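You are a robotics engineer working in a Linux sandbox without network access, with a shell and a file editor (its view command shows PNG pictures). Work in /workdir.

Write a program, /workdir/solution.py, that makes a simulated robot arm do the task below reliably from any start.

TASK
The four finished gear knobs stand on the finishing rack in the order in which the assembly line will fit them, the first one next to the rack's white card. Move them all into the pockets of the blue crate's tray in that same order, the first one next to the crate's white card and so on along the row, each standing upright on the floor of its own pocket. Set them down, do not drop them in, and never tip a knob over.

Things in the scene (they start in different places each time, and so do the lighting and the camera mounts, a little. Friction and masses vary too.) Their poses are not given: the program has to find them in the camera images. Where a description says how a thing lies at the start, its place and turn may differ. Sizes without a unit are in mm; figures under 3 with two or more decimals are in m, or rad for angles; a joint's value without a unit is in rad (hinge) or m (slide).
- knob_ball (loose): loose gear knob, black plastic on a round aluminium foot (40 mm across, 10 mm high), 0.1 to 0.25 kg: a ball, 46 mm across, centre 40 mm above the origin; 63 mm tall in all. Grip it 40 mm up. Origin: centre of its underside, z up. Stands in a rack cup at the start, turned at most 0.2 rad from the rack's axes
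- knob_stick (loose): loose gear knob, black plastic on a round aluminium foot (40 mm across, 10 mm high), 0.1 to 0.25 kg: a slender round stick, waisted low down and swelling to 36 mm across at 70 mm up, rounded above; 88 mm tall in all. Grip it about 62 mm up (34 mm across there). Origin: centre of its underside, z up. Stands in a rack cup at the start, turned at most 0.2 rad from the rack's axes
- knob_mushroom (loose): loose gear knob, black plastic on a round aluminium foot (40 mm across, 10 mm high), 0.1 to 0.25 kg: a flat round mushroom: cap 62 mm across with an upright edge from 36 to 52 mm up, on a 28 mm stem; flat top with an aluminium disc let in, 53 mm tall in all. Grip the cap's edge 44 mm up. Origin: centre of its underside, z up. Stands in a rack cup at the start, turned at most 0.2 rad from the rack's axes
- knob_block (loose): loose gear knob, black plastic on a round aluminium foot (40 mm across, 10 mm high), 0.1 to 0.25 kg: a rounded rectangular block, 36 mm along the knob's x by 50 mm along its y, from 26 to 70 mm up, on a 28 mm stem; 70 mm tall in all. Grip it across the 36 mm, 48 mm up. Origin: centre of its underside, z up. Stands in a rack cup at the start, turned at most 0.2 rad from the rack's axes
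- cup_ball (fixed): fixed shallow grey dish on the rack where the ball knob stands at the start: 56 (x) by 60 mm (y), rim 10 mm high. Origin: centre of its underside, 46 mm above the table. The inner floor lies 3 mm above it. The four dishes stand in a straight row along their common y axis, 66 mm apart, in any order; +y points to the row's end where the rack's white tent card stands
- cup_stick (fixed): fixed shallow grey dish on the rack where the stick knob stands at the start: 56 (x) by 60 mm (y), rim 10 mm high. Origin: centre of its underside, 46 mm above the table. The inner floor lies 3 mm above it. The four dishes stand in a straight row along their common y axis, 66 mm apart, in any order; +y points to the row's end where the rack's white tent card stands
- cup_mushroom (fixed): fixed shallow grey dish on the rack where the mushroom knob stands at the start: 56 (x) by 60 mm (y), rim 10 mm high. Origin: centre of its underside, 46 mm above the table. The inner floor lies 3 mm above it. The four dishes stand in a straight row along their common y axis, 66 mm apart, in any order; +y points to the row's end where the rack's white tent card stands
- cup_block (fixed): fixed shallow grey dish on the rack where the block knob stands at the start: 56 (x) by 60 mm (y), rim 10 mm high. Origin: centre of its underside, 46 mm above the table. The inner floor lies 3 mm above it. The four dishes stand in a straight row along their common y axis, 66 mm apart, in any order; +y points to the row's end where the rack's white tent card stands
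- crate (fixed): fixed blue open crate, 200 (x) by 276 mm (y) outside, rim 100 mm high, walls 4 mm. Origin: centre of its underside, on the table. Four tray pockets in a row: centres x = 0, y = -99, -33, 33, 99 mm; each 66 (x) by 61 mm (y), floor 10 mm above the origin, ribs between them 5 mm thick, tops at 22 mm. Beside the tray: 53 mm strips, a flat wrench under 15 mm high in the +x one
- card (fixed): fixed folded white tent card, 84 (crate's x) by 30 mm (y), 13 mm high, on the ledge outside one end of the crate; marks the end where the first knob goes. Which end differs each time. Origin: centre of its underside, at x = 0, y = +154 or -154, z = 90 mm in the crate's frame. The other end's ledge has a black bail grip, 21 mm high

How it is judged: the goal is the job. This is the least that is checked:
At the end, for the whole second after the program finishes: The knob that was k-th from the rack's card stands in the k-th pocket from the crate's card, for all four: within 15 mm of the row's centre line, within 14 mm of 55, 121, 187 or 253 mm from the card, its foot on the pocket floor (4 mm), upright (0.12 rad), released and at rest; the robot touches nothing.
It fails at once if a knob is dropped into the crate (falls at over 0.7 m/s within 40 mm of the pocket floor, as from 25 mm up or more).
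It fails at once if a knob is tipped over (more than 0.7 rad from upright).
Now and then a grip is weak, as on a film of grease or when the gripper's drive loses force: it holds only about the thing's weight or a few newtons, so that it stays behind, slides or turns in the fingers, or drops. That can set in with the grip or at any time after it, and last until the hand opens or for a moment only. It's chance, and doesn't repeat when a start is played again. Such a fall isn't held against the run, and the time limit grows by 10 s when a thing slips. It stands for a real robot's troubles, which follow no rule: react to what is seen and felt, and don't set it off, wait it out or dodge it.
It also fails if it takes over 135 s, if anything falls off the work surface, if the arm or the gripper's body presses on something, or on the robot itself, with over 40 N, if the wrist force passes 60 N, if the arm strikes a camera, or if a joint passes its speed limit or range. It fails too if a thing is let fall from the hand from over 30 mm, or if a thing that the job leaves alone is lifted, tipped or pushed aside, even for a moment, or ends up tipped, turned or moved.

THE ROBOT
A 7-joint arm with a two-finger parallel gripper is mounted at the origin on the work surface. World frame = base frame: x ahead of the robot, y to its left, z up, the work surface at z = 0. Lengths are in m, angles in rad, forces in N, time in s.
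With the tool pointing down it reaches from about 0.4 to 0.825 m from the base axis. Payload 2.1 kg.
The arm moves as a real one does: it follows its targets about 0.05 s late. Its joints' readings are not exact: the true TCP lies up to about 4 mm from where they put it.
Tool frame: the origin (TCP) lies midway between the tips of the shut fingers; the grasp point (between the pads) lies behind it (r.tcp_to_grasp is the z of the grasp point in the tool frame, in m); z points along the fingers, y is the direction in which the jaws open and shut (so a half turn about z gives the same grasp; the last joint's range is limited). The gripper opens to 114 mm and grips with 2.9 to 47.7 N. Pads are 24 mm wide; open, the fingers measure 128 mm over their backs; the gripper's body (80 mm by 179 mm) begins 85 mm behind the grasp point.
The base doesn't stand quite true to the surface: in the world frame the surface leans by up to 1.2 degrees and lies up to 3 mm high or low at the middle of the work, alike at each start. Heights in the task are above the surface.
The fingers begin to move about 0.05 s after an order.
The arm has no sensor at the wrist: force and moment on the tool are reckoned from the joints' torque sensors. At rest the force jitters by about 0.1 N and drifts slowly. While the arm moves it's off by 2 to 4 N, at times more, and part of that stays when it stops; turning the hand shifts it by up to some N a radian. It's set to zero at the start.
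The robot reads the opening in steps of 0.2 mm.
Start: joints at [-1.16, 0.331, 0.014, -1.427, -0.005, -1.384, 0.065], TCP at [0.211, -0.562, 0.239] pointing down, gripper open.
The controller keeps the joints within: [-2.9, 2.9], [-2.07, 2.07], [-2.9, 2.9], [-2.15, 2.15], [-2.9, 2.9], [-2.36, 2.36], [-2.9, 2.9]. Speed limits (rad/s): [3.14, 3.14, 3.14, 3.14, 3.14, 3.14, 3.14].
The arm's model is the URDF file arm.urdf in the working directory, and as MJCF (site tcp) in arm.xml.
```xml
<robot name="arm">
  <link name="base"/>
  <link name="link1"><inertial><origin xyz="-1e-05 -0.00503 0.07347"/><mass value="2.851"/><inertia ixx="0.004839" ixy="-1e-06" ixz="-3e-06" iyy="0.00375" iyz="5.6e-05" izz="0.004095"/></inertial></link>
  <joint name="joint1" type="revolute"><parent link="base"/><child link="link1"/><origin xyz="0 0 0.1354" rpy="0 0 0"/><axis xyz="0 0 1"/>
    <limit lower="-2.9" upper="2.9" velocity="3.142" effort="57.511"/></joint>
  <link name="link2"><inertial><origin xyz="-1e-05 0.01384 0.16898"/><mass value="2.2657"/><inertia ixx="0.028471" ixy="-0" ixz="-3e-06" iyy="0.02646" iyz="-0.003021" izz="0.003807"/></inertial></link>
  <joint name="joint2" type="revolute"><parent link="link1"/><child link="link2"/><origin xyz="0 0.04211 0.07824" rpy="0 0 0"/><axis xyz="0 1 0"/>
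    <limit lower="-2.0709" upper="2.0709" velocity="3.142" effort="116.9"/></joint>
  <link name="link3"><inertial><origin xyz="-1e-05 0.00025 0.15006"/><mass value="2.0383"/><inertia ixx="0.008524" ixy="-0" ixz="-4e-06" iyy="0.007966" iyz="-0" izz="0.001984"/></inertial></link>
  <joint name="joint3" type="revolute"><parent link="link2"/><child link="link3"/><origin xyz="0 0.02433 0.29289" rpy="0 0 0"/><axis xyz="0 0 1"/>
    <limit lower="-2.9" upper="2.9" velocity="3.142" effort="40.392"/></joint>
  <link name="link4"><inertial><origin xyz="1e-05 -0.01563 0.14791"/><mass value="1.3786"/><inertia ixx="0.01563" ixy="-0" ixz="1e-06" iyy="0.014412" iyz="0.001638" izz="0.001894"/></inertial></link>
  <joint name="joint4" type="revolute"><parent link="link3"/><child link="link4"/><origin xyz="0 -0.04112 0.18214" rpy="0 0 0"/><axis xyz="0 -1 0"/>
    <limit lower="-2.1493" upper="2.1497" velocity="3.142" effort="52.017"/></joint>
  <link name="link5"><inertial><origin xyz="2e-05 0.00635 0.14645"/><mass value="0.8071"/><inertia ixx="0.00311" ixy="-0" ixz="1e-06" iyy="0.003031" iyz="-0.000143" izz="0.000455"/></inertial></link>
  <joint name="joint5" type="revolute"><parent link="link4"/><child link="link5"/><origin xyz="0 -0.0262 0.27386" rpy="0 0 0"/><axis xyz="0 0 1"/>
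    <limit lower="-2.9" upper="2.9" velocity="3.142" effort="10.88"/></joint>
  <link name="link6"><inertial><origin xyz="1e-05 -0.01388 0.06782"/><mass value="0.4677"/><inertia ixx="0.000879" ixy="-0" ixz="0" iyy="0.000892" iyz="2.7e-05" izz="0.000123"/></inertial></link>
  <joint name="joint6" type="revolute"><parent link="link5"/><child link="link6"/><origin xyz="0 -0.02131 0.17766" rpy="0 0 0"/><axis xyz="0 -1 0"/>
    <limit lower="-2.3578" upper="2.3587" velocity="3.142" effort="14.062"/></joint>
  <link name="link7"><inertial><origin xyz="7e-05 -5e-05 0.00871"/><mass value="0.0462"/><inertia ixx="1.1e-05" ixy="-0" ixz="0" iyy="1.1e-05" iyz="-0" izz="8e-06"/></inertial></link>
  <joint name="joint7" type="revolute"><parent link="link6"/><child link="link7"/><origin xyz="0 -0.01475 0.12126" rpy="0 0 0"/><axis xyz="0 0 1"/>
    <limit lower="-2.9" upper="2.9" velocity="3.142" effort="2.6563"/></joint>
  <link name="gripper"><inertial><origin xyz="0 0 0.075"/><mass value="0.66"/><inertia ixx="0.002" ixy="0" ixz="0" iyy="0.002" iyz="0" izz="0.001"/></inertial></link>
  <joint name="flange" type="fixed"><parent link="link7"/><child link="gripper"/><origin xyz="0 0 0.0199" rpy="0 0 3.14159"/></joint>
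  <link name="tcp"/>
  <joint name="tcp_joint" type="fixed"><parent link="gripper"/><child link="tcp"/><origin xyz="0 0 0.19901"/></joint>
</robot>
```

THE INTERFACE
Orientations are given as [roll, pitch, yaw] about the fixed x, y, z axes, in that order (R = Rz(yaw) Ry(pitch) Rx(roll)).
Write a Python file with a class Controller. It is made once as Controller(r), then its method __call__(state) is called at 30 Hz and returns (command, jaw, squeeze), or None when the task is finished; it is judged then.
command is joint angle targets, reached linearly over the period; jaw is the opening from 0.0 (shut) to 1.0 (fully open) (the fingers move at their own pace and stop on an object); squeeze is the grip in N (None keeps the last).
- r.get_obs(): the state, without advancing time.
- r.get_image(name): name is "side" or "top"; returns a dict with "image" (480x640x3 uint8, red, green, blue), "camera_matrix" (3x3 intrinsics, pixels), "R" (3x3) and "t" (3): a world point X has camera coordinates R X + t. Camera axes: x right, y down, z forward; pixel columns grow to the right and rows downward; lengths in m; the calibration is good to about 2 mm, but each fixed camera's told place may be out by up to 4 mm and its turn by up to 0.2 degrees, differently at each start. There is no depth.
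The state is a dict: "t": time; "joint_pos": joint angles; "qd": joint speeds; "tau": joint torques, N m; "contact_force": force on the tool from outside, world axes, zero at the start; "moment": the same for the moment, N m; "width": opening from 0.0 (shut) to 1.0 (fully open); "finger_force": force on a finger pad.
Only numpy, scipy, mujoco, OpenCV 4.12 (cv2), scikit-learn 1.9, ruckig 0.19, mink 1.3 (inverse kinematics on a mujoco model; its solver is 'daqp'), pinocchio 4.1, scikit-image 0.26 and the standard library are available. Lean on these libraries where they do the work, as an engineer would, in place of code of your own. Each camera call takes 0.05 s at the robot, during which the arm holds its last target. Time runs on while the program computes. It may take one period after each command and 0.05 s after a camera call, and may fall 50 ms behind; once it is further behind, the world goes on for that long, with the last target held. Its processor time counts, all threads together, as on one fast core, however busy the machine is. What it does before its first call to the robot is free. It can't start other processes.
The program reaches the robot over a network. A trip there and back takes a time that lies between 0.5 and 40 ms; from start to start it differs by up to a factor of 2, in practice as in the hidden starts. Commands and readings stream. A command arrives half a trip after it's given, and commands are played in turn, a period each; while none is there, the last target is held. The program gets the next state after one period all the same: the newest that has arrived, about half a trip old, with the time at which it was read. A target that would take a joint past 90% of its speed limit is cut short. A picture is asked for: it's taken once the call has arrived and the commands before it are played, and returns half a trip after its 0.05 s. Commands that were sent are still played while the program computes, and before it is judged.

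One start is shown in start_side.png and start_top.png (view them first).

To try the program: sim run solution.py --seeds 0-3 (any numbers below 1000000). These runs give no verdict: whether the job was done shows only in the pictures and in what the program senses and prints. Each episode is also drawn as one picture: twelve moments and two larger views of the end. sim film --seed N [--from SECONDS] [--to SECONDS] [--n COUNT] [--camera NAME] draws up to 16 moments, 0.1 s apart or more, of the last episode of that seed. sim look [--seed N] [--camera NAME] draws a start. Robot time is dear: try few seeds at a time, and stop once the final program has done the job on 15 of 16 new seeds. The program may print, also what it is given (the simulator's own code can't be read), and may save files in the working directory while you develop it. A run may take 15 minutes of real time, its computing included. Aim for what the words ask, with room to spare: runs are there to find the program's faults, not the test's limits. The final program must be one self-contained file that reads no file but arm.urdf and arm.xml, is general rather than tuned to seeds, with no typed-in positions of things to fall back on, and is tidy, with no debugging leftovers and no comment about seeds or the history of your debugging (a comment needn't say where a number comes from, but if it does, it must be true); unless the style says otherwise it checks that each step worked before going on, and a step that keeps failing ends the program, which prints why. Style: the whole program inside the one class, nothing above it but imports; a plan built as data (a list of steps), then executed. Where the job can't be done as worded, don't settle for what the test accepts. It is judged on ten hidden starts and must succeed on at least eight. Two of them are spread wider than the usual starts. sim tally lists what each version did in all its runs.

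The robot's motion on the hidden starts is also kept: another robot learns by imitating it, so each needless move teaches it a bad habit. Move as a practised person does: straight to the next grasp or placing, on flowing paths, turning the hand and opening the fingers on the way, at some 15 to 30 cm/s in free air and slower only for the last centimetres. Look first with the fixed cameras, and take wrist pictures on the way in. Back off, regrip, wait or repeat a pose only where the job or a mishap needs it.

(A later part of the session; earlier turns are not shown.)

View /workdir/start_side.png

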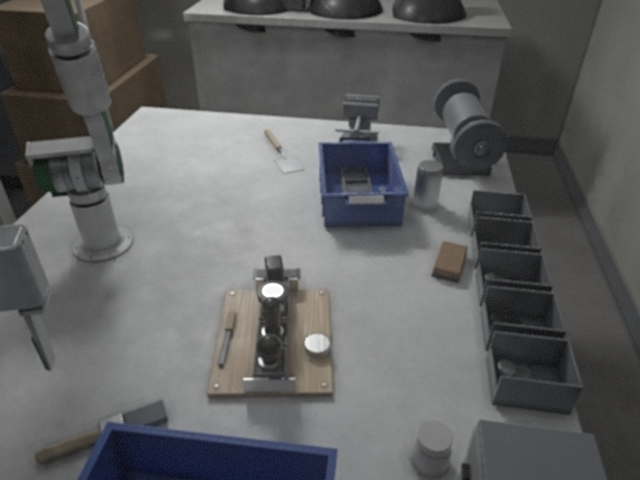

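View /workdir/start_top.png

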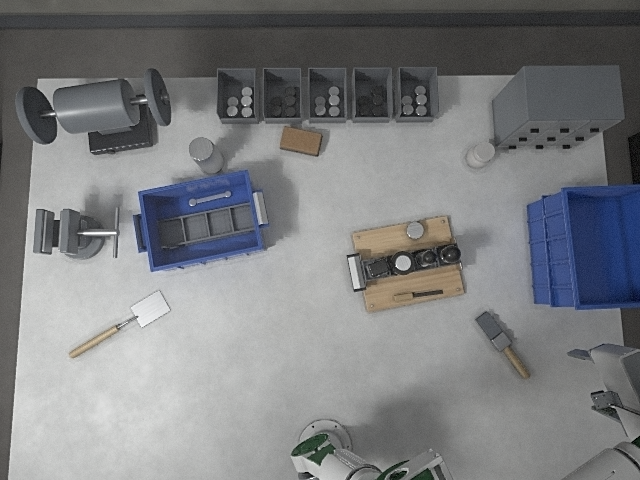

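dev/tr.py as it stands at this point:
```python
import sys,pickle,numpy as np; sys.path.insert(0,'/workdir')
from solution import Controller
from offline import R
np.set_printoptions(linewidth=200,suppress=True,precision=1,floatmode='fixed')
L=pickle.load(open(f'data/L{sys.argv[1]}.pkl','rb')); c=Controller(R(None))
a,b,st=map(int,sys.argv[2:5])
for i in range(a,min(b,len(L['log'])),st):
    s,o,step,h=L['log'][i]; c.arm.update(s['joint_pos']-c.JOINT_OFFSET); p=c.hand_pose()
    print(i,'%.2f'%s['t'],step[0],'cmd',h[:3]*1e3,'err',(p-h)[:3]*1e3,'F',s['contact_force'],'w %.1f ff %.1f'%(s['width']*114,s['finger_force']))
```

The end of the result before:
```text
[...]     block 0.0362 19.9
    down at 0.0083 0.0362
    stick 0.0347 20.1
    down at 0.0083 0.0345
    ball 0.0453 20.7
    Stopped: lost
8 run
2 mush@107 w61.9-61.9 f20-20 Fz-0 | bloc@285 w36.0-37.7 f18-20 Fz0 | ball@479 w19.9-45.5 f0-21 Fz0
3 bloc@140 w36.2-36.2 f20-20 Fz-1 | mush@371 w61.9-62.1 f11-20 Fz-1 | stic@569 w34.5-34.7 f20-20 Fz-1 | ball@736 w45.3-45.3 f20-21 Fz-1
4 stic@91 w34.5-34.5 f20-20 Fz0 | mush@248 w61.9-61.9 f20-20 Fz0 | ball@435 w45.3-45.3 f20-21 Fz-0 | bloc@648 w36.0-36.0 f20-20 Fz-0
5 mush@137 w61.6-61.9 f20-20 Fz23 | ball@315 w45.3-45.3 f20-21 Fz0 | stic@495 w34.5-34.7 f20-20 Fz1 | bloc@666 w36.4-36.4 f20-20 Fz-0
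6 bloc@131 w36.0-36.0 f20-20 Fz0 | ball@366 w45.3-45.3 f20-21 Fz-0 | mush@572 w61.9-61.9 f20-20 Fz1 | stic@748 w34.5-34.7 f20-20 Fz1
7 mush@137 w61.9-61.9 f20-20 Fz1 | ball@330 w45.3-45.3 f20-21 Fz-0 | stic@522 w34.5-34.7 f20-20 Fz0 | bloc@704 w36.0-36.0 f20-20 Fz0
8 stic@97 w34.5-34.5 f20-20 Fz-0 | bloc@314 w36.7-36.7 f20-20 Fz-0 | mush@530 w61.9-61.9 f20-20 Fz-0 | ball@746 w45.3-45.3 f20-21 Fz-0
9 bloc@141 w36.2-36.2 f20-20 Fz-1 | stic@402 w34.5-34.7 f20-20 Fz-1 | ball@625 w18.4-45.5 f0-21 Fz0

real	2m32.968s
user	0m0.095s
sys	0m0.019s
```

```bash
cd /workdir; python3 dev/tr.py 2 476 600 1 | awk 'NR%3==0 || NR>0' | tail -45; echo; python3 dev/tr.py 9 620 800 1 | tail -32; echo; python3 dev/tr.py 5 205 240 1;echo; python3 dev/tr.py 3 371 480 3; echo;  python3 dev/tr.py 2 283 385 3
```

```bash
cd /workdir; ls pics; sim film --seed 2 --from 16.2 --to 18.3 --n 12
```

```text
476 16.27 grip cmd [ 621.2 -235.0   89.0] err [1.0 1.2 0.4] F [-0.2 -1.4  0.5] w 58.5 ff 0.0
477 16.30 grip cmd [ 621.2 -235.0   89.0] err [0.9 1.1 0.3] F [-0.2 -1.2  0.6] w 54.0 ff 0.0
478 16.33 grip cmd [ 621.2 -235.0   89.0] err [-0.2  1.3  0.3] F [-0.6 -0.7 -0.1] w 49.6 ff 0.2
479 16.37 carry cmd [ 621.2 -235.0   89.0] err [-1.6  1.6  0.2] F [-1.8 -0.1  3.9] w 45.3 ff 20.7
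480 16.47 carry cmd [ 621.2 -235.0   89.1] err [-1.2  1.4  0.1] F [-0.1 -0.8  0.3] w 45.3 ff 20.0
481 16.50 carry cmd [ 621.2 -235.0   89.5] err [-1.2  1.4 -0.3] F [ 0.1 -0.7  0.6] w 45.3 ff 20.0
482 16.53 carry cmd [ 621.2 -235.0   90.3] err [-1.2  1.4 -1.1] F [ 0.0 -0.6  0.3] w 45.3 ff 20.0
483 16.57 carry cmd [ 621.2 -235.0   91.8] err [-1.2  1.4 -2.6] F [-0.1 -0.5  0.0] w 45.3 ff 15.5
484 16.60 carry cmd [ 621.2 -235.0   94.3] err [-1.2  1.4 -5.1] F [-0.4 -0.4  0.1] w 45.5 ff 9.9
485 16.63 carry cmd [ 621.2 -235.0   97.7] err [-1.2  1.3 -8.6] F [-0.4 -0.5 -0.2] w 45.5 ff 8.9
486 16.67 carry cmd [ 621.2 -235.0  102.2] err [ -1.2   1.3 -12.9] F [-0.1 -0.8 -2.3] w 45.5 ff 8.7
487 16.70 carry cmd [ 621.2 -235.0  107.7] err [ -1.7   1.3 -17.2] F [ 0.5 -1.5 -2.4] w 45.5 ff 8.6
488 16.73 carry cmd [ 621.2 -235.0  114.2] err [ -2.8   1.6 -20.5] F [-0.8 -1.4 -2.9] w 45.5 ff 8.6
489 16.77 carry cmd [ 621.2 -235.0  121.7] err [ -3.6   1.6 -23.1] F [-1.2 -1.4 -1.9] w 45.5 ff 8.6
490 16.80 carry cmd [ 621.2 -235.0  130.0] err [ -3.7   1.4 -24.9] F [-0.8 -0.2 -0.3] w 44.5 ff 8.4
491 16.83 carry cmd [ 621.2 -235.0  138.9] err [ -3.7   1.1 -25.6] F [-1.3 -1.0  2.8] w 37.9 ff 3.1
492 16.87 carry cmd [ 621.2 -235.0  148.1] err [ -3.1   0.8 -26.3] F [-1.1 -1.2 -0.6] w 29.0 ff 0.0
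493 16.90 carry cmd [ 621.2 -235.0  148.1] err [ -2.4   0.4 -17.9] F [-1.0 -1.4  0.1] w 19.9 ff 0.0

620 21.18 grip cmd [487.5 221.2  89.0] err [ 0.3 -0.4  0.5] F [-1.0 -0.6 -1.8] w 66.5 ff 0.0
621 21.21 grip cmd [487.5 221.2  89.0] err [ 0.3 -0.3  0.5] F [-0.9 -0.6 -2.0] w 62.7 ff 0.0
622 21.24 grip cmd [487.5 221.2  89.0] err [ 0.3 -0.2  0.5] F [-1.2 -0.5 -1.8] w 58.5 ff 0.0
623 21.27 grip cmd [487.5 221.2  89.0] err [ 0.3 -0.1  0.5] F [-1.3 -0.5 -1.7] w 54.0 ff 0.0
624 21.31 grip cmd [487.5 221.2  89.0] err [-0.1 -0.2  0.4] F [-2.1 -1.2 -1.2] w 49.6 ff 0.1
625 21.34 carry cmd [487.5 221.2  89.0] err [-0.2 -0.2  0.2] F [-1.0 -0.8  0.8] w 45.3 ff 20.7
626 21.43 carry cmd [487.5 221.2  89.1] err [-0.1 -0.1  0.1] F [-1.0 -0.6 -0.5] w 45.3 ff 20.0
627 21.47 carry cmd [487.5 221.2  89.5] err [-0.1 -0.1 -0.2] F [-1.0 -0.5 -0.3] w 45.3 ff 20.0
628 21.50 carry cmd [487.5 221.2  90.3] err [-0.1 -0.1 -1.0] F [-0.9 -0.5 -0.5] w 45.3 ff 20.0
629 21.53 carry cmd [487.5 221.2  91.8] err [-0.1 -0.1 -2.6] F [-1.0 -0.5 -0.8] w 45.3 ff 20.0
630 21.57 carry cmd [487.5 221.2  94.3] err [-0.1 -0.1 -5.0] F [-0.6 -0.4 -1.3] w 45.3 ff 14.6
631 21.60 carry cmd [487.5 221.2  97.7] err [-0.1 -0.1 -8.5] F [-0.6 -0.5 -2.3] w 45.5 ff 13.5
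632 21.63 carry cmd [487.5 221.2 102.2] err [ -0.2  -0.1 -12.6] F [ 0.1  0.4 -3.9] w 45.5 ff 13.3
633 21.67 carry cmd [487.5 221.2 107.7] err [ -1.6  -0.7 -16.2] F [-1.6  0.2 -3.6] w 45.5 ff 13.2
634 21.70 carry cmd [487.5 221.2 114.2] err [ -3.0  -1.6 -19.1] F [-0.9 -0.8 -3.7] w 45.5 ff 13.2
635 21.73 carry cmd [487.5 221.2 121.7] err [ -4.2  -2.3 -21.6] F [-1.9 -1.2 -4.2] w 45.5 ff 13.2
636 21.77 carry cmd [487.5 221.2 129.9] err [ -4.1  -2.3 -23.8] F [-1.3 -1.5 -1.1] w 43.9 ff 11.2
637 21.80 carry cmd [487.5 221.2 138.7] err [ -3.6  -2.2 -24.6] F [-2.2 -0.9  2.5] w 36.4 ff 1.7
638 21.83 carry cmd [487.5 221.2 147.3] err [ -1.6  -1.1 -25.0] F [-1.1 -0.6 -2.1] w 27.5 ff 0.0
639 21.87 carry cmd [487.5 221.2 147.3] err [ -0.1  -0.3 -16.6] F [ 1.0 -0.6 -1.6] w 18.4 ff 0.0

205 7.17 carry cmd [524.8 -11.8 153.8] err [ 1.2 -0.2 25.6] F [ 0.5 -0.6 -0.1] w 61.6 ff 20.0
206 7.20 carry cmd [524.8 -11.8 144.5] err [ 1.2  1.6 26.0] F [ 0.3 -0.6 -0.8] w 61.6 ff 20.0
207 7.23 carry cmd [524.8 -11.8 135.2] err [ 1.2  2.9 26.0] F [ 0.8  1.9 -1.0] w 61.6 ff 20.0
208 7.27 carry cmd [524.8 -11.8 125.9] err [ 1.2  2.1 25.9] F [ 1.1 -2.1 -1.4] w 61.6 ff 20.0
209 7.30 carry cmd [524.8 -11.8 116.7] err [ 1.1  1.6 25.7] F [ 0.4 -0.0 -1.8] w 61.6 ff 20.0
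210 7.33 carry cmd [524.8 -11.8 107.8] err [ 0.9  1.1 25.2] F [ 0.8 -0.3 -0.8] w 61.6 ff 20.0
211 7.37 carry cmd [524.8 -11.8  99.5] err [ 0.8  0.7 24.1] F [ 1.0 -0.5 -1.4] w 61.6 ff 20.0
212 7.40 carry cmd [524.8 -11.8  92.1] err [ 0.6  0.4 22.3] F [ 0.7 -1.1 -1.8] w 61.6 ff 20.0
213 7.43 carry cmd [524.8 -11.8  85.7] err [ 0.4  0.3 20.0] F [ 0.7 -0.8 -1.3] w 61.6 ff 20.0
214 7.47 carry cmd [524.8 -11.8  80.3] err [ 0.2  0.4 17.4] F [ 0.9  0.5 -1.5] w 61.6 ff 20.0
215 7.50 carry cmd [524.8 -11.8  75.9] err [-0.0  0.4 14.8] F [ 1.9 -0.2 -2.0] w 61.6 ff 20.0
216 7.53 carry cmd [524.8 -11.8  72.2] err [-0.2  0.4 12.3] F [ 1.1  0.2 -1.7] w 61.6 ff 20.0
217 7.57 carry cmd [524.8 -11.8  69.2] err [-0.3  0.3 10.3] F [ 1.0 -1.2 -2.2] w 61.6 ff 20.0
218 7.60 carry cmd [524.8 -11.8  66.4] err [-0.3  0.2  8.9] F [ 0.6 -0.7 -2.2] w 61.6 ff 20.0
219 7.63 carry cmd [524.8 -11.8  63.8] err [-0.3  0.2  8.1] F [ 1.1 -0.5 -1.8] w 61.6 ff 20.0
220 7.67 carry cmd [524.8 -11.8  61.4] err [-0.3  0.2  7.6] F [ 0.5 -0.8 -1.5] w 61.6 ff 20.0
221 7.70 carry cmd [524.8 -11.8  59.4] err [-0.2  0.2  6.9] F [ 0.6 -1.3 -1.6] w 61.6 ff 20.0
222 7.73 carry cmd [524.8 -11.8  58.0] err [0.0 0.3 5.8] F [-0.8 -0.3 22.7] w 61.6 ff 20.0
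223 7.77 carry cmd [524.8 -11.8  57.0] err [0.2 1.1 6.5] F [-3.2  1.3 20.3] w 61.6 ff 20.0
224 7.80 carry cmd [524.8 -11.8  56.3] err [0.2 1.1 7.1] F [-6.4  0.5 24.7] w 61.6 ff 20.0
225 7.83 carry cmd [524.8 -11.8  55.7] err [0.2 1.1 7.7] F [-7.1  1.4 28.1] w 61.6 ff 20.0
226 7.87 release cmd [524.8 -11.8  55.7] err [0.2 1.1 7.7] F [-8.0  1.7 28.9] w 61.6 ff 20.0
227 7.90 release cmd [524.8 -11.8  55.7] err [0.2 1.1 7.7] F [-9.3  0.5 30.6] w 61.6 ff 20.0
228 7.93 release cmd [524.8 -11.8  55.7] err [0.2 1.2 7.6] F [-8.9 -0.5 20.2] w 61.9 ff 8.0
229 7.97 release cmd [524.8 -11.8  55.7] err [2.5 1.1 4.8] F [ 1.9 -1.7 -0.7] w 64.0 ff 0.3
230 8.00 reach cmd [524.8 -11.8  55.7] err [3.8 1.0 3.0] F [ 3.1 -0.1 -2.0] w 67.2 ff 0.0
231 8.03 reach cmd [524.8 -11.8  55.8] err [3.0 0.7 2.4] F [1.1 0.4 0.6] w 71.2 ff 0.0
232 8.07 reach cmd [524.8 -11.8  56.1] err [2.1 0.3 1.5] F [ 1.1 -0.8  0.7] w 75.4 ff 0.0
233 8.10 reach cmd [524.8 -11.8  57.0] err [1.1 0.2 0.1] F [ 0.8 -0.2  0.4] w 79.7 ff 0.0
234 8.13 reach cmd [524.8 -11.8  58.5] err [ 0.1  0.4 -1.6] F [0.4 0.3 0.2] w 83.7 ff 0.0
235 8.17 reach cmd [524.8 -11.8  60.9] err [-0.4  0.6 -3.9] F [0.5 0.3 0.9] w 85.8 ff 0.0
236 8.20 reach cmd [524.8 -11.8  64.4] err [-0.5  0.8 -7.4] F [0.7 0.0 0.6] w 86.9 ff 0.0
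237 8.23 reach cmd [524.8 -11.8  68.9] err [ -0.6   0.9 -11.5] F [ 1.0 -0.4 -0.3] w 87.5 ff 0.0
238 8.27 reach cmd [524.8 -11.8  74.4] err [ -1.4   0.8 -15.1] F [ 0.4 -0.4 -0.9] w 87.7 ff 0.0
239 8.30 reach cmd [524.8 -11.8  80.9] err [ -3.1   0.7 -18.2] F [ 1.3 -0.5 -1.1] w 87.9 ff 0.0

371 12.71 carry cmd [524.3 270.8  93.0] err [1.1 0.2 0.4] F [-0.2 -2.0 -2.4] w 61.9 ff 20.1
374 12.88 carry cmd [524.3 270.8  94.3] err [ 1.3  0.3 -0.9] F [-0.9 -1.0 -0.5] w 61.9 ff 20.0
377 12.97 carry cmd [524.3 270.8 101.7] err [ 1.2  0.3 -8.3] F [ 0.8 -0.4 -2.5] w 61.9 ff 20.0
380 13.07 carry cmd [524.3 270.8 118.2] err [ -4.1  -2.4 -20.2] F [-0.4 -1.5 -5.2] w 61.9 ff 20.0
383 13.18 carry cmd [524.3 270.8 142.9] err [ -3.0  -1.7 -26.4] F [ 0.0 -0.9 -3.7] w 61.9 ff 20.0
386 13.28 carry cmd [524.3 270.8 170.5] err [ -1.5  -0.9 -28.0] F [-0.1 -1.2 -2.9] w 61.9 ff 20.0
389 13.38 carry cmd [524.3 270.8 193.9] err [ -0.9  -0.7 -23.4] F [ 1.2 -0.5 -3.0] w 61.9 ff 20.0
392 13.47 carry cmd [523.6 266.7 209.6] err [  0.3   3.6 -16.0] F [ 0.0 -0.7 -1.4] w 62.1 ff 11.0
395 13.57 carry cmd [521.4 252.4 219.4] err [ -0.0  15.8 -11.2] F [-0.1  0.6 -3.4] w 61.9 ff 20.0
398 13.68 carry cmd [517.7 228.8 226.2] err [ 3.2 24.5 -6.3] F [ 0.0  0.5 -1.9] w 61.9 ff 20.0
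401 13.78 carry cmd [513.5 201.6 230.6] err [ 4.2 25.9 -3.3] F [-0.4 -0.6 -1.3] w 61.9 ff 20.0
404 13.88 carry cmd [509.2 174.1 233.5] err [ 4.7 24.9 -1.7] F [-0.3 -0.3 -2.8] w 61.9 ff 20.0
407 13.97 carry cmd [505.0 146.6 235.5] err [ 5.0 23.6 -0.8] F [-0.5 -0.2 -3.9] w 61.9 ff 20.0
410 14.07 carry cmd [500.7 119.0 236.8] err [ 4.9 22.4 -0.2] F [-0.4  0.4 -2.6] w 61.9 ff 20.0
413 14.18 carry cmd [496.4  91.4 237.6] err [ 4.4 22.5  0.2] F [-0.1 -0.6 -2.3] w 61.9 ff 20.0
416 14.28 carry cmd [492.1  63.7 238.0] err [ 4.3 22.4  0.7] F [-0.8 -0.5 -3.4] w 61.9 ff 20.0
419 14.38 carry cmd [487.8  36.1 237.9] err [ 4.3 22.3  1.1] F [-0.1 -1.4 -2.5] w 61.9 ff 20.0
422 14.47 carry cmd [483.5   8.5 237.4] err [ 4.2 22.3  1.5] F [-0.7  0.2 -2.7] w 61.9 ff 20.0
425 14.57 carry cmd [479.2 -19.1 236.4] err [ 4.1 22.2  1.9] F [-1.9 -0.5 -2.9] w 61.9 ff 20.0
428 14.68 carry cmd [474.9 -46.7 234.9] err [ 4.1 22.3  2.4] F [-0.2  0.2 -2.7] w 61.9 ff 20.0
431 14.78 carry cmd [470.6 -74.2 232.6] err [ 4.0 22.5  3.1] F [-0.4 -1.0 -2.7] w 61.9 ff 20.0
434 14.88 carry cmd [ 466.3 -101.7  229.3] err [ 4.0 22.7  4.6] F [-0.8 -0.0 -2.2] w 61.9 ff 20.0
437 14.97 carry cmd [ 462.2 -128.2  224.0] err [ 3.9 22.3  7.5] F [-1.4 -0.7 -1.8] w 61.9 ff 20.0
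440 15.07 carry cmd [ 459.0 -148.9  216.3] err [ 2.8 16.3  9.9] F [-0.4 -1.8 -2.5] w 61.9 ff 20.0
443 15.18 carry cmd [ 457.3 -159.5  204.8] err [ 0.0  2.3 13.4] F [-0.1 -2.1 -2.0] w 61.9 ff 20.0
446 15.28 carry cmd [ 457.1 -160.9  186.3] err [-1.5 -3.8 19.1] F [-1.1 -1.3 -2.0] w 61.9 ff 20.0
449 15.38 carry cmd [ 457.1 -160.9  160.6] err [-0.7 -2.5 24.9] F [-0.4 -2.0 -1.7] w 61.9 ff 20.0
452 15.47 carry cmd [ 457.1 -160.9  132.6] err [ 1.1  1.4 26.3] F [ 0.5  1.2 -3.2] w 61.9 ff 20.0
455 15.57 carry cmd [ 457.1 -160.9  105.5] err [ 0.8  0.1 25.3] F [ 0.4 -1.9 -3.1] w 61.9 ff 20.0
458 15.68 carry cmd [ 457.1 -160.9   84.2] err [ 0.5 -0.1 19.7] F [ 0.4 -1.0 -2.9] w 61.9 ff 20.0
461 15.78 carry cmd [ 457.1 -160.9   71.4] err [ 0.2  0.1 12.1] F [ 0.3 -1.0 -2.8] w 61.9 ff 20.0
464 15.88 carry cmd [ 457.1 -160.9   63.1] err [0.3 0.0 8.4] F [-1.2 -0.9 -2.6] w 61.9 ff 20.0
467 15.97 carry cmd [ 457.1 -160.9   57.7] err [0.8 0.1 5.7] F [ 0.1 -2.0 -1.9] w 61.9 ff 20.0
470 16.07 carry cmd [ 457.1 -160.9   55.7] err [0.7 0.7 2.5] F [-0.6 -0.8 -4.4] w 61.9 ff 20.0
473 16.18 release cmd [ 457.1 -160.9   55.7] err [0.7 0.8 1.7] F [-0.5 -0.7  4.6] w 62.1 ff 6.9
476 16.27 reach cmd [ 457.1 -160.9   55.8] err [0.9 0.3 0.6] F [-1.1 -1.1 -0.4] w 71.2 ff 0.0
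479 16.38 reach cmd [ 457.1 -160.9   58.5] err [ 0.8  0.4 -2.3] F [-0.7 -1.4 -0.6] w 83.9 ff 0.0

283 9.78 grip cmd [ 630.9 -171.8   97.0] err [0.1 0.3 0.4] F [-1.2 -1.3  0.6] w 44.1 ff 0.0
286 9.93 carry cmd [ 630.9 -171.8   97.1] err [-1.6  0.5  0.2] F [-0.7 -1.0  0.1] w 37.7 ff 19.0
289 10.03 carry cmd [ 630.9 -171.8   99.8] err [-1.7  0.4 -2.5] F [-0.9 -0.5  0.2] w 36.0 ff 19.2
292 10.13 carry cmd [ 630.9 -171.8  110.2] err [ -1.6   0.5 -12.8] F [-0.3 -0.8 -2.5] w 36.0 ff 18.5
295 10.23 carry cmd [ 630.9 -171.8  129.7] err [ -4.8   1.2 -23.2] F [-0.9 -1.7 -2.8] w 36.0 ff 18.5
298 10.33 carry cmd [ 630.9 -171.8  156.1] err [ -3.8   1.0 -28.2] F [-0.6 -0.6 -2.3] w 36.0 ff 20.0
301 10.43 carry cmd [ 630.9 -171.8  183.3] err [ -1.4   0.7 -27.7] F [-0.3 -1.7 -2.0] w 36.0 ff 20.0
304 10.53 carry cmd [ 630.8 -171.5  204.7] err [ -0.8   0.4 -21.7] F [-0.6 -1.7 -0.8] w 36.0 ff 20.0
307 10.63 carry cmd [ 627.8 -164.8  218.5] err [  2.5  -6.2 -14.7] F [ 0.8 -0.8 -1.5] w 36.0 ff 20.0
310 10.73 carry cmd [ 620.5 -148.6  227.5] err [  4.5 -19.7 -10.1] F [-0.9 -2.5 -2.6] w 36.0 ff 20.0
313 10.83 carry cmd [ 609.9 -125.2  233.6] err [  8.5 -29.0  -4.9] F [-0.6 -3.6 -0.9] w 36.0 ff 20.0
316 10.93 carry cmd [ 598.6 -100.0  237.4] err [ 10.4 -24.7  -2.8] F [-0.1 -1.0 -2.0] w 36.0 ff 20.0
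319 11.03 carry cmd [587.1 -74.6 239.7] err [ 11.1 -21.2  -1.5] F [-0.5 -2.0 -1.7] w 36.0 ff 20.0
322 11.13 carry cmd [575.7 -49.2 241.2] err [ 10.8 -22.4  -0.6] F [-0.3 -0.8 -1.9] w 36.0 ff 20.0
325 11.23 carry cmd [564.3 -23.8 241.9] err [ 10.9 -22.3   0.1] F [-0.9 -1.1 -1.6] w 36.0 ff 20.0
328 11.33 carry cmd [552.8   1.7 242.0] err [ 11.0 -21.4   0.6] F [-0.3 -1.9 -1.6] w 36.0 ff 20.0
331 11.43 carry cmd [541.3  27.1 241.4] err [ 10.9 -20.1   1.3] F [-1.1 -1.5 -1.7] w 36.0 ff 20.0
334 11.53 carry cmd [529.9  52.6 240.1] err [ 10.9 -20.3   1.9] F [-0.7 -0.9 -1.4] w 36.0 ff 20.0
337 11.63 carry cmd [518.5  77.9 238.0] err [ 10.8 -20.2   2.8] F [-0.5 -1.1 -1.6] w 36.0 ff 20.0
340 11.73 carry cmd [507.1 103.2 234.6] err [ 10.7 -20.1   3.9] F [-0.3 -0.4 -1.7] w 36.0 ff 20.0
343 11.83 carry cmd [496.2 127.4 229.1] err [ 10.3 -19.1   5.9] F [-0.4 -0.6 -1.1] w 36.0 ff 20.0
346 11.93 carry cmd [488.0 145.7 220.8] err [  7.5 -13.2   8.4] F [-1.3 -0.1 -1.1] w 36.0 ff 20.0
349 12.03 carry cmd [484.0 154.6 208.4] err [ 3.1 -5.0 12.3] F [ 0.2 -1.2 -1.8] w 36.0 ff 20.0
352 12.13 carry cmd [483.5 155.5 188.8] err [-0.7  1.3 20.2] F [-1.5  0.1 -0.9] w 36.0 ff 20.0
355 12.23 carry cmd [483.5 155.5 162.4] err [-0.3  1.4 26.2] F [-0.1 -0.7 -0.2] w 36.0 ff 20.0
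358 12.33 carry cmd [483.5 155.5 134.4] err [-0.4  1.0 27.1] F [ 0.0 -0.8 -0.8] w 36.0 ff 20.0
361 12.43 carry cmd [483.5 155.5 107.5] err [-0.5  0.9 25.8] F [-1.0 -1.2 -1.6] w 36.0 ff 20.0
364 12.53 carry cmd [483.5 155.5  86.9] err [-0.6  0.8 19.9] F [-1.2 -1.0 -1.0] w 36.0 ff 20.0
367 12.63 carry cmd [483.5 155.5  74.6] err [-0.7  0.2 12.3] F [-1.5 -1.9 -1.3] w 36.0 ff 20.0
370 12.73 carry cmd [483.5 155.5  66.5] err [-0.0 -0.3  8.9] F [ 0.1 -0.8 -1.6] w 36.0 ff 20.0
373 12.83 carry cmd [483.5 155.5  61.0] err [ 0.6 -0.3  6.2] F [-2.0 -1.5 -0.4] w 36.0 ff 20.0
376 12.93 release cmd [483.5 155.5  60.3] err [ 0.8 -0.0  3.6] F [-3.1 -2.1 13.2] w 36.0 ff 20.0
379 13.03 reach cmd [483.5 155.5  60.4] err [2.8 1.8 1.8] F [ 0.1 -0.7 -1.0] w 41.5 ff 0.0
382 13.13 reach cmd [483.5 155.5  61.6] err [ 0.7 -0.2 -0.3] F [-1.0 -1.5 -0.1] w 54.0 ff 0.0
```

```text
film_22_0.png
film_22_1.png
film_30_2.png
film_30_3.png
film_30_4.png
film_30_5.png
film_30_6.png
film_30_7.png
film_30_8.png
film_30_9.png
look_1.png
m_side0.png
m_side1.png
m_top0.png
m_top1.png
z.png
z2.png
picture: /workdir/pics/part_0_2.png
```

View /workdir/pics/part_0_2.png

```bash
cd /workdir; python3 dev/tr.py 5 130 205 2; python3 dev/tr.py 2 285 300 1; python3 dev/tr.py 3 388 397 1
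```

View /workdir/pics/film_30_9.png

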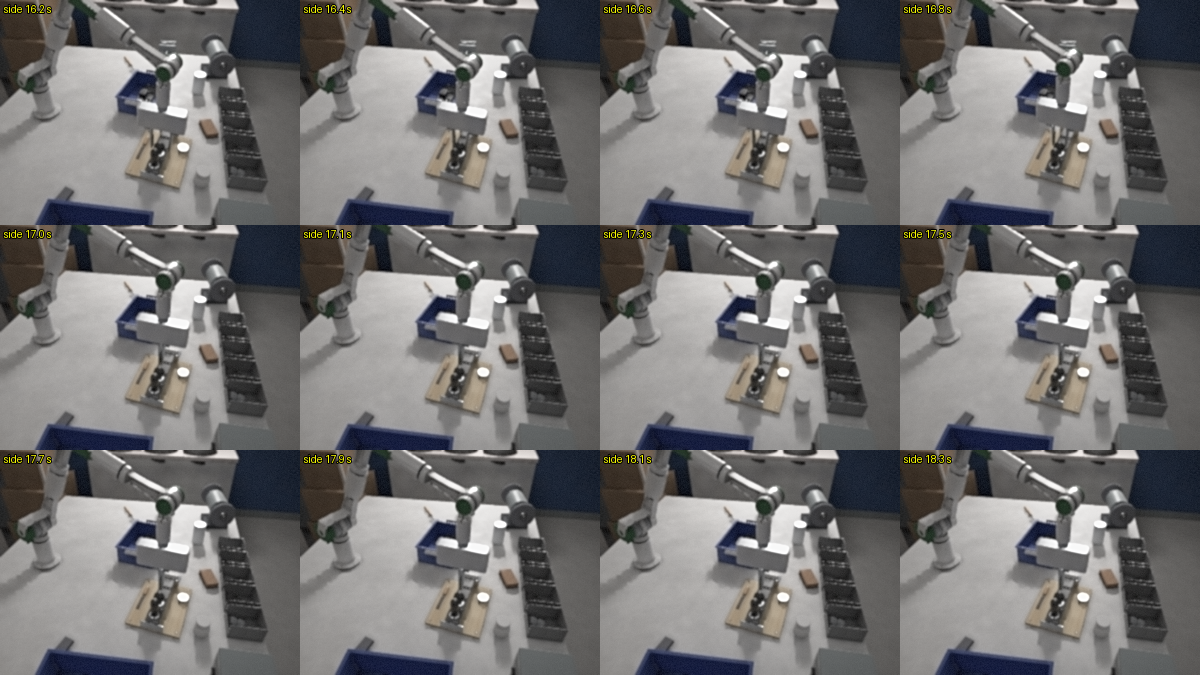

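```text
130 4.60 grip cmd [467.0 319.3  93.0] err [ 0.0 -0.5  0.5] F [ 1.1 -1.3  1.0] w 87.9 ff 0.0
132 4.67 grip cmd [467.0 319.3  93.0] err [ 0.1 -0.4  0.5] F [ 1.4 -1.0  1.1] w 82.4 ff 0.0
134 4.73 grip cmd [467.0 319.3  93.0] err [ 0.1 -0.2  0.5] F [ 1.5 -1.0  1.0] w 74.4 ff 0.0
136 4.80 grip cmd [467.0 319.3  93.0] err [ 0.1 -0.1  0.4] F [ 1.6 -1.2  0.7] w 65.7 ff 0.0
138 4.93 carry cmd [467.0 319.3  93.1] err [1.6 0.3 0.4] F [ 0.5 -1.1  1.2] w 61.9 ff 20.0
140 5.00 carry cmd [467.0 319.3  94.3] err [ 1.6  0.3 -0.8] F [ 0.7 -0.9  1.6] w 61.9 ff 20.0
142 5.07 carry cmd [467.0 319.3  98.3] err [ 1.6  0.3 -4.8] F [ 0.8 -0.8  1.4] w 61.9 ff 20.0
144 5.13 carry cmd [467.0 319.3 106.2] err [ -0.3  -0.8 -12.5] F [ 0.9 -0.3 -1.8] w 61.9 ff 20.0
146 5.20 carry cmd [467.0 319.3 118.2] err [ -3.0  -3.3 -19.8] F [ 0.7 -1.0 -2.3] w 61.9 ff 20.0
148 5.27 carry cmd [467.0 319.3 134.0] err [ -2.1  -1.7 -24.4] F [ 1.3  0.4 -2.9] w 61.6 ff 20.0
150 5.33 carry cmd [467.0 319.3 152.1] err [ -2.0  -1.4 -27.4] F [ 1.0 -0.8 -2.4] w 61.6 ff 20.0
152 5.40 carry cmd [467.0 319.3 170.6] err [ -1.4  -1.5 -27.9] F [ 0.9 -0.6 -2.2] w 61.6 ff 20.0
154 5.47 carry cmd [467.0 319.3 187.4] err [ -0.8  -1.4 -25.8] F [ 0.8 -1.7 -1.7] w 61.6 ff 20.0
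156 5.53 carry cmd [467.0 318.9 200.9] err [ -0.5  -0.7 -21.4] F [ 1.4 -0.7 -1.1] w 61.6 ff 20.0
158 5.60 carry cmd [467.7 315.3 210.9] err [ -0.7   3.0 -16.6] F [ 1.6 -1.5 -0.7] w 61.6 ff 20.0
160 5.67 carry cmd [469.1 307.1 218.2] err [ -2.6  10.3 -12.8] F [ 0.8 -0.3 -1.6] w 61.6 ff 20.0
162 5.73 carry cmd [471.3 294.4 224.0] err [ -5.5  18.6 -10.5] F [ 0.6  1.0 -0.3] w 61.6 ff 20.0
164 5.80 carry cmd [474.2 277.9 228.4] err [-5.6 23.3 -7.8] F [-0.2 -1.1 -2.6] w 61.6 ff 20.0
166 5.87 carry cmd [477.3 259.9 231.6] err [-3.8 26.4 -4.4] F [ 1.2  1.6 -1.0] w 61.6 ff 20.0
168 5.93 carry cmd [480.5 241.7 233.9] err [-3.5 26.1 -2.6] F [ 1.0  0.5 -1.0] w 61.6 ff 20.0
170 6.00 carry cmd [483.7 223.4 235.6] err [-3.4 25.3 -1.6] F [ 0.8  0.6 -0.9] w 61.6 ff 20.0
172 6.07 carry cmd [486.9 205.1 236.7] err [-3.2 24.5 -1.0] F [ 1.2 -1.3 -1.0] w 61.6 ff 20.0
174 6.13 carry cmd [490.1 186.7 237.5] err [-3.0 23.5 -0.4] F [ 0.3 -0.2 -1.0] w 61.6 ff 20.0
176 6.20 carry cmd [493.3 168.3 237.9] err [-3.0 23.1  0.0] F [ 0.8 -0.4 -1.2] w 61.6 ff 20.0
178 6.27 carry cmd [496.6 150.0 238.0] err [-3.2 23.2  0.4] F [ 0.7  0.2 -2.7] w 61.6 ff 20.0
180 6.33 carry cmd [499.8 131.6 237.8] err [-3.4 23.0  0.9] F [ 0.5  0.1 -1.2] w 61.6 ff 20.0
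182 6.40 carry cmd [503.0 113.2 237.2] err [-3.6 22.7  1.3] F [ 0.2  0.6 -1.7] w 61.6 ff 20.0
184 6.47 carry cmd [506.2  94.9 236.3] err [-3.7 22.6  1.8] F [ 0.8 -0.7 -1.5] w 61.6 ff 20.0
186 6.53 carry cmd [509.4  76.6 235.0] err [-3.7 22.5  2.3] F [ 0.7 -0.3 -1.3] w 61.6 ff 20.0
188 6.60 carry cmd [512.6  58.3 233.1] err [-3.7 22.4  3.2] F [ 1.5  0.0 -2.7] w 61.6 ff 20.0
190 6.67 carry cmd [515.8  40.1 230.5] err [-3.8 22.1  5.3] F [ 1.8 -0.6 -0.6] w 61.6 ff 20.0
192 6.73 carry cmd [518.8  22.5 226.8] err [-3.8 21.5  7.3] F [ 0.3 -1.0 -1.3] w 61.6 ff 20.0
194 6.80 carry cmd [521.5   7.3 221.8] err [-3.5 18.6  9.1] F [ 1.0 -1.5 -1.1] w 61.6 ff 20.0
196 6.87 carry cmd [523.4  -3.6 215.5] err [-2.6 12.9 10.9] F [-0.1 -1.0 -1.1] w 61.6 ff 20.0
198 6.93 carry cmd [524.5 -10.0 207.2] err [-1.3  4.8 13.3] F [ 1.1 -0.3 -1.5] w 61.6 ff 20.0
200 7.00 carry cmd [524.8 -11.8 195.8] err [-0.0 -4.4 17.2] F [ 0.7 -2.9 -0.8] w 61.6 ff 20.0
202 7.07 carry cmd [524.8 -11.8 180.9] err [ 1.0 -4.6 21.0] F [ 0.8 -1.3 -0.8] w 61.6 ff 20.0
204 7.13 carry cmd [524.8 -11.8 163.1] err [ 1.2 -2.1 24.6] F [ 1.2 -0.7 -0.9] w 61.6 ff 20.0
285 9.84 carry cmd [ 630.9 -171.8   97.0] err [-1.8  0.5  0.4] F [-1.5 -0.8  0.0] w 37.7 ff 19.0
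286 9.93 carry cmd [ 630.9 -171.8   97.1] err [-1.6  0.5  0.2] F [-0.7 -1.0  0.1] w 37.7 ff 19.0
287 9.97 carry cmd [ 630.9 -171.8   97.5] err [-1.6  0.5 -0.1] F [-0.8 -1.0  0.7] w 37.7 ff 19.0
288 10.00 carry cmd [ 630.9 -171.8   98.3] err [-1.6  0.5 -1.0] F [-0.7 -0.9  0.5] w 37.7 ff 19.0
289 10.03 carry cmd [ 630.9 -171.8   99.8] err [-1.7  0.4 -2.5] F [-0.9 -0.5  0.2] w 36.0 ff 19.2
290 10.07 carry cmd [ 630.9 -171.8  102.3] err [-1.7  0.4 -5.0] F [-0.6 -0.4 -0.1] w 36.0 ff 18.6
291 10.10 carry cmd [ 630.9 -171.8  105.7] err [-1.7  0.5 -8.4] F [-0.6 -0.4 -0.1] w 36.0 ff 18.5
292 10.13 carry cmd [ 630.9 -171.8  110.2] err [ -1.6   0.5 -12.8] F [-0.3 -0.8 -2.5] w 36.0 ff 18.5
293 10.17 carry cmd [ 630.9 -171.8  115.7] err [ -2.3   0.6 -17.1] F [ 0.3 -0.9 -3.2] w 36.0 ff 18.5
294 10.20 carry cmd [ 630.9 -171.8  122.2] err [ -3.7   1.0 -20.6] F [-0.3 -0.6 -3.0] w 36.0 ff 18.5
295 10.23 carry cmd [ 630.9 -171.8  129.7] err [ -4.8   1.2 -23.2] F [-0.9 -1.7 -2.8] w 36.0 ff 18.5
296 10.27 carry cmd [ 630.9 -171.8  138.0] err [ -5.5   1.4 -25.3] F [-1.1 -0.1 -3.2] w 36.0 ff 20.0
297 10.30 carry cmd [ 630.9 -171.8  146.9] err [ -4.8   1.3 -27.1] F [ 0.0 -0.7 -2.4] w 36.0 ff 20.0
298 10.33 carry cmd [ 630.9 -171.8  156.1] err [ -3.8   1.0 -28.2] F [-0.6 -0.6 -2.3] w 36.0 ff 20.0
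299 10.37 carry cmd [ 630.9 -171.8  165.4] err [ -2.7   0.9 -28.7] F [-1.0 -1.9 -2.3] w 36.0 ff 20.0
388 13.34 carry cmd [524.3 270.8 187.0] err [ -1.1  -0.8 -25.6] F [-0.9 -1.2 -3.3] w 61.9 ff 20.0
389 13.38 carry cmd [524.3 270.8 193.9] err [ -0.9  -0.7 -23.4] F [ 1.2 -0.5 -3.0] w 61.9 ff 20.0
390 13.41 carry cmd [524.2 270.5 200.0] err [ -0.6  -0.3 -20.9] F [-0.6 -0.6 -2.1] w 61.9 ff 20.0
391 13.44 carry cmd [524.0 269.2 205.2] err [ -0.2   1.1 -18.4] F [-1.2 -0.2 -1.9] w 61.9 ff 12.4
392 13.47 carry cmd [523.6 266.7 209.6] err [  0.3   3.6 -16.0] F [ 0.0 -0.7 -1.4] w 62.1 ff 11.0
393 13.51 carry cmd [523.1 263.1 213.3] err [  0.7   7.1 -14.0] F [ 0.6  0.7 -1.6] w 61.9 ff 20.0
394 13.54 carry cmd [522.3 258.3 216.5] err [  0.6  11.1 -12.4] F [ 0.2  0.2 -2.4] w 61.9 ff 20.0
395 13.57 carry cmd [521.4 252.4 219.4] err [ -0.0  15.8 -11.2] F [-0.1  0.6 -3.4] w 61.9 ff 20.0
396 13.61 carry cmd [520.3 245.4 221.9] err [-0.1 19.7 -9.9] F [-1.1  1.2 -4.4] w 61.9 ff 20.0
```

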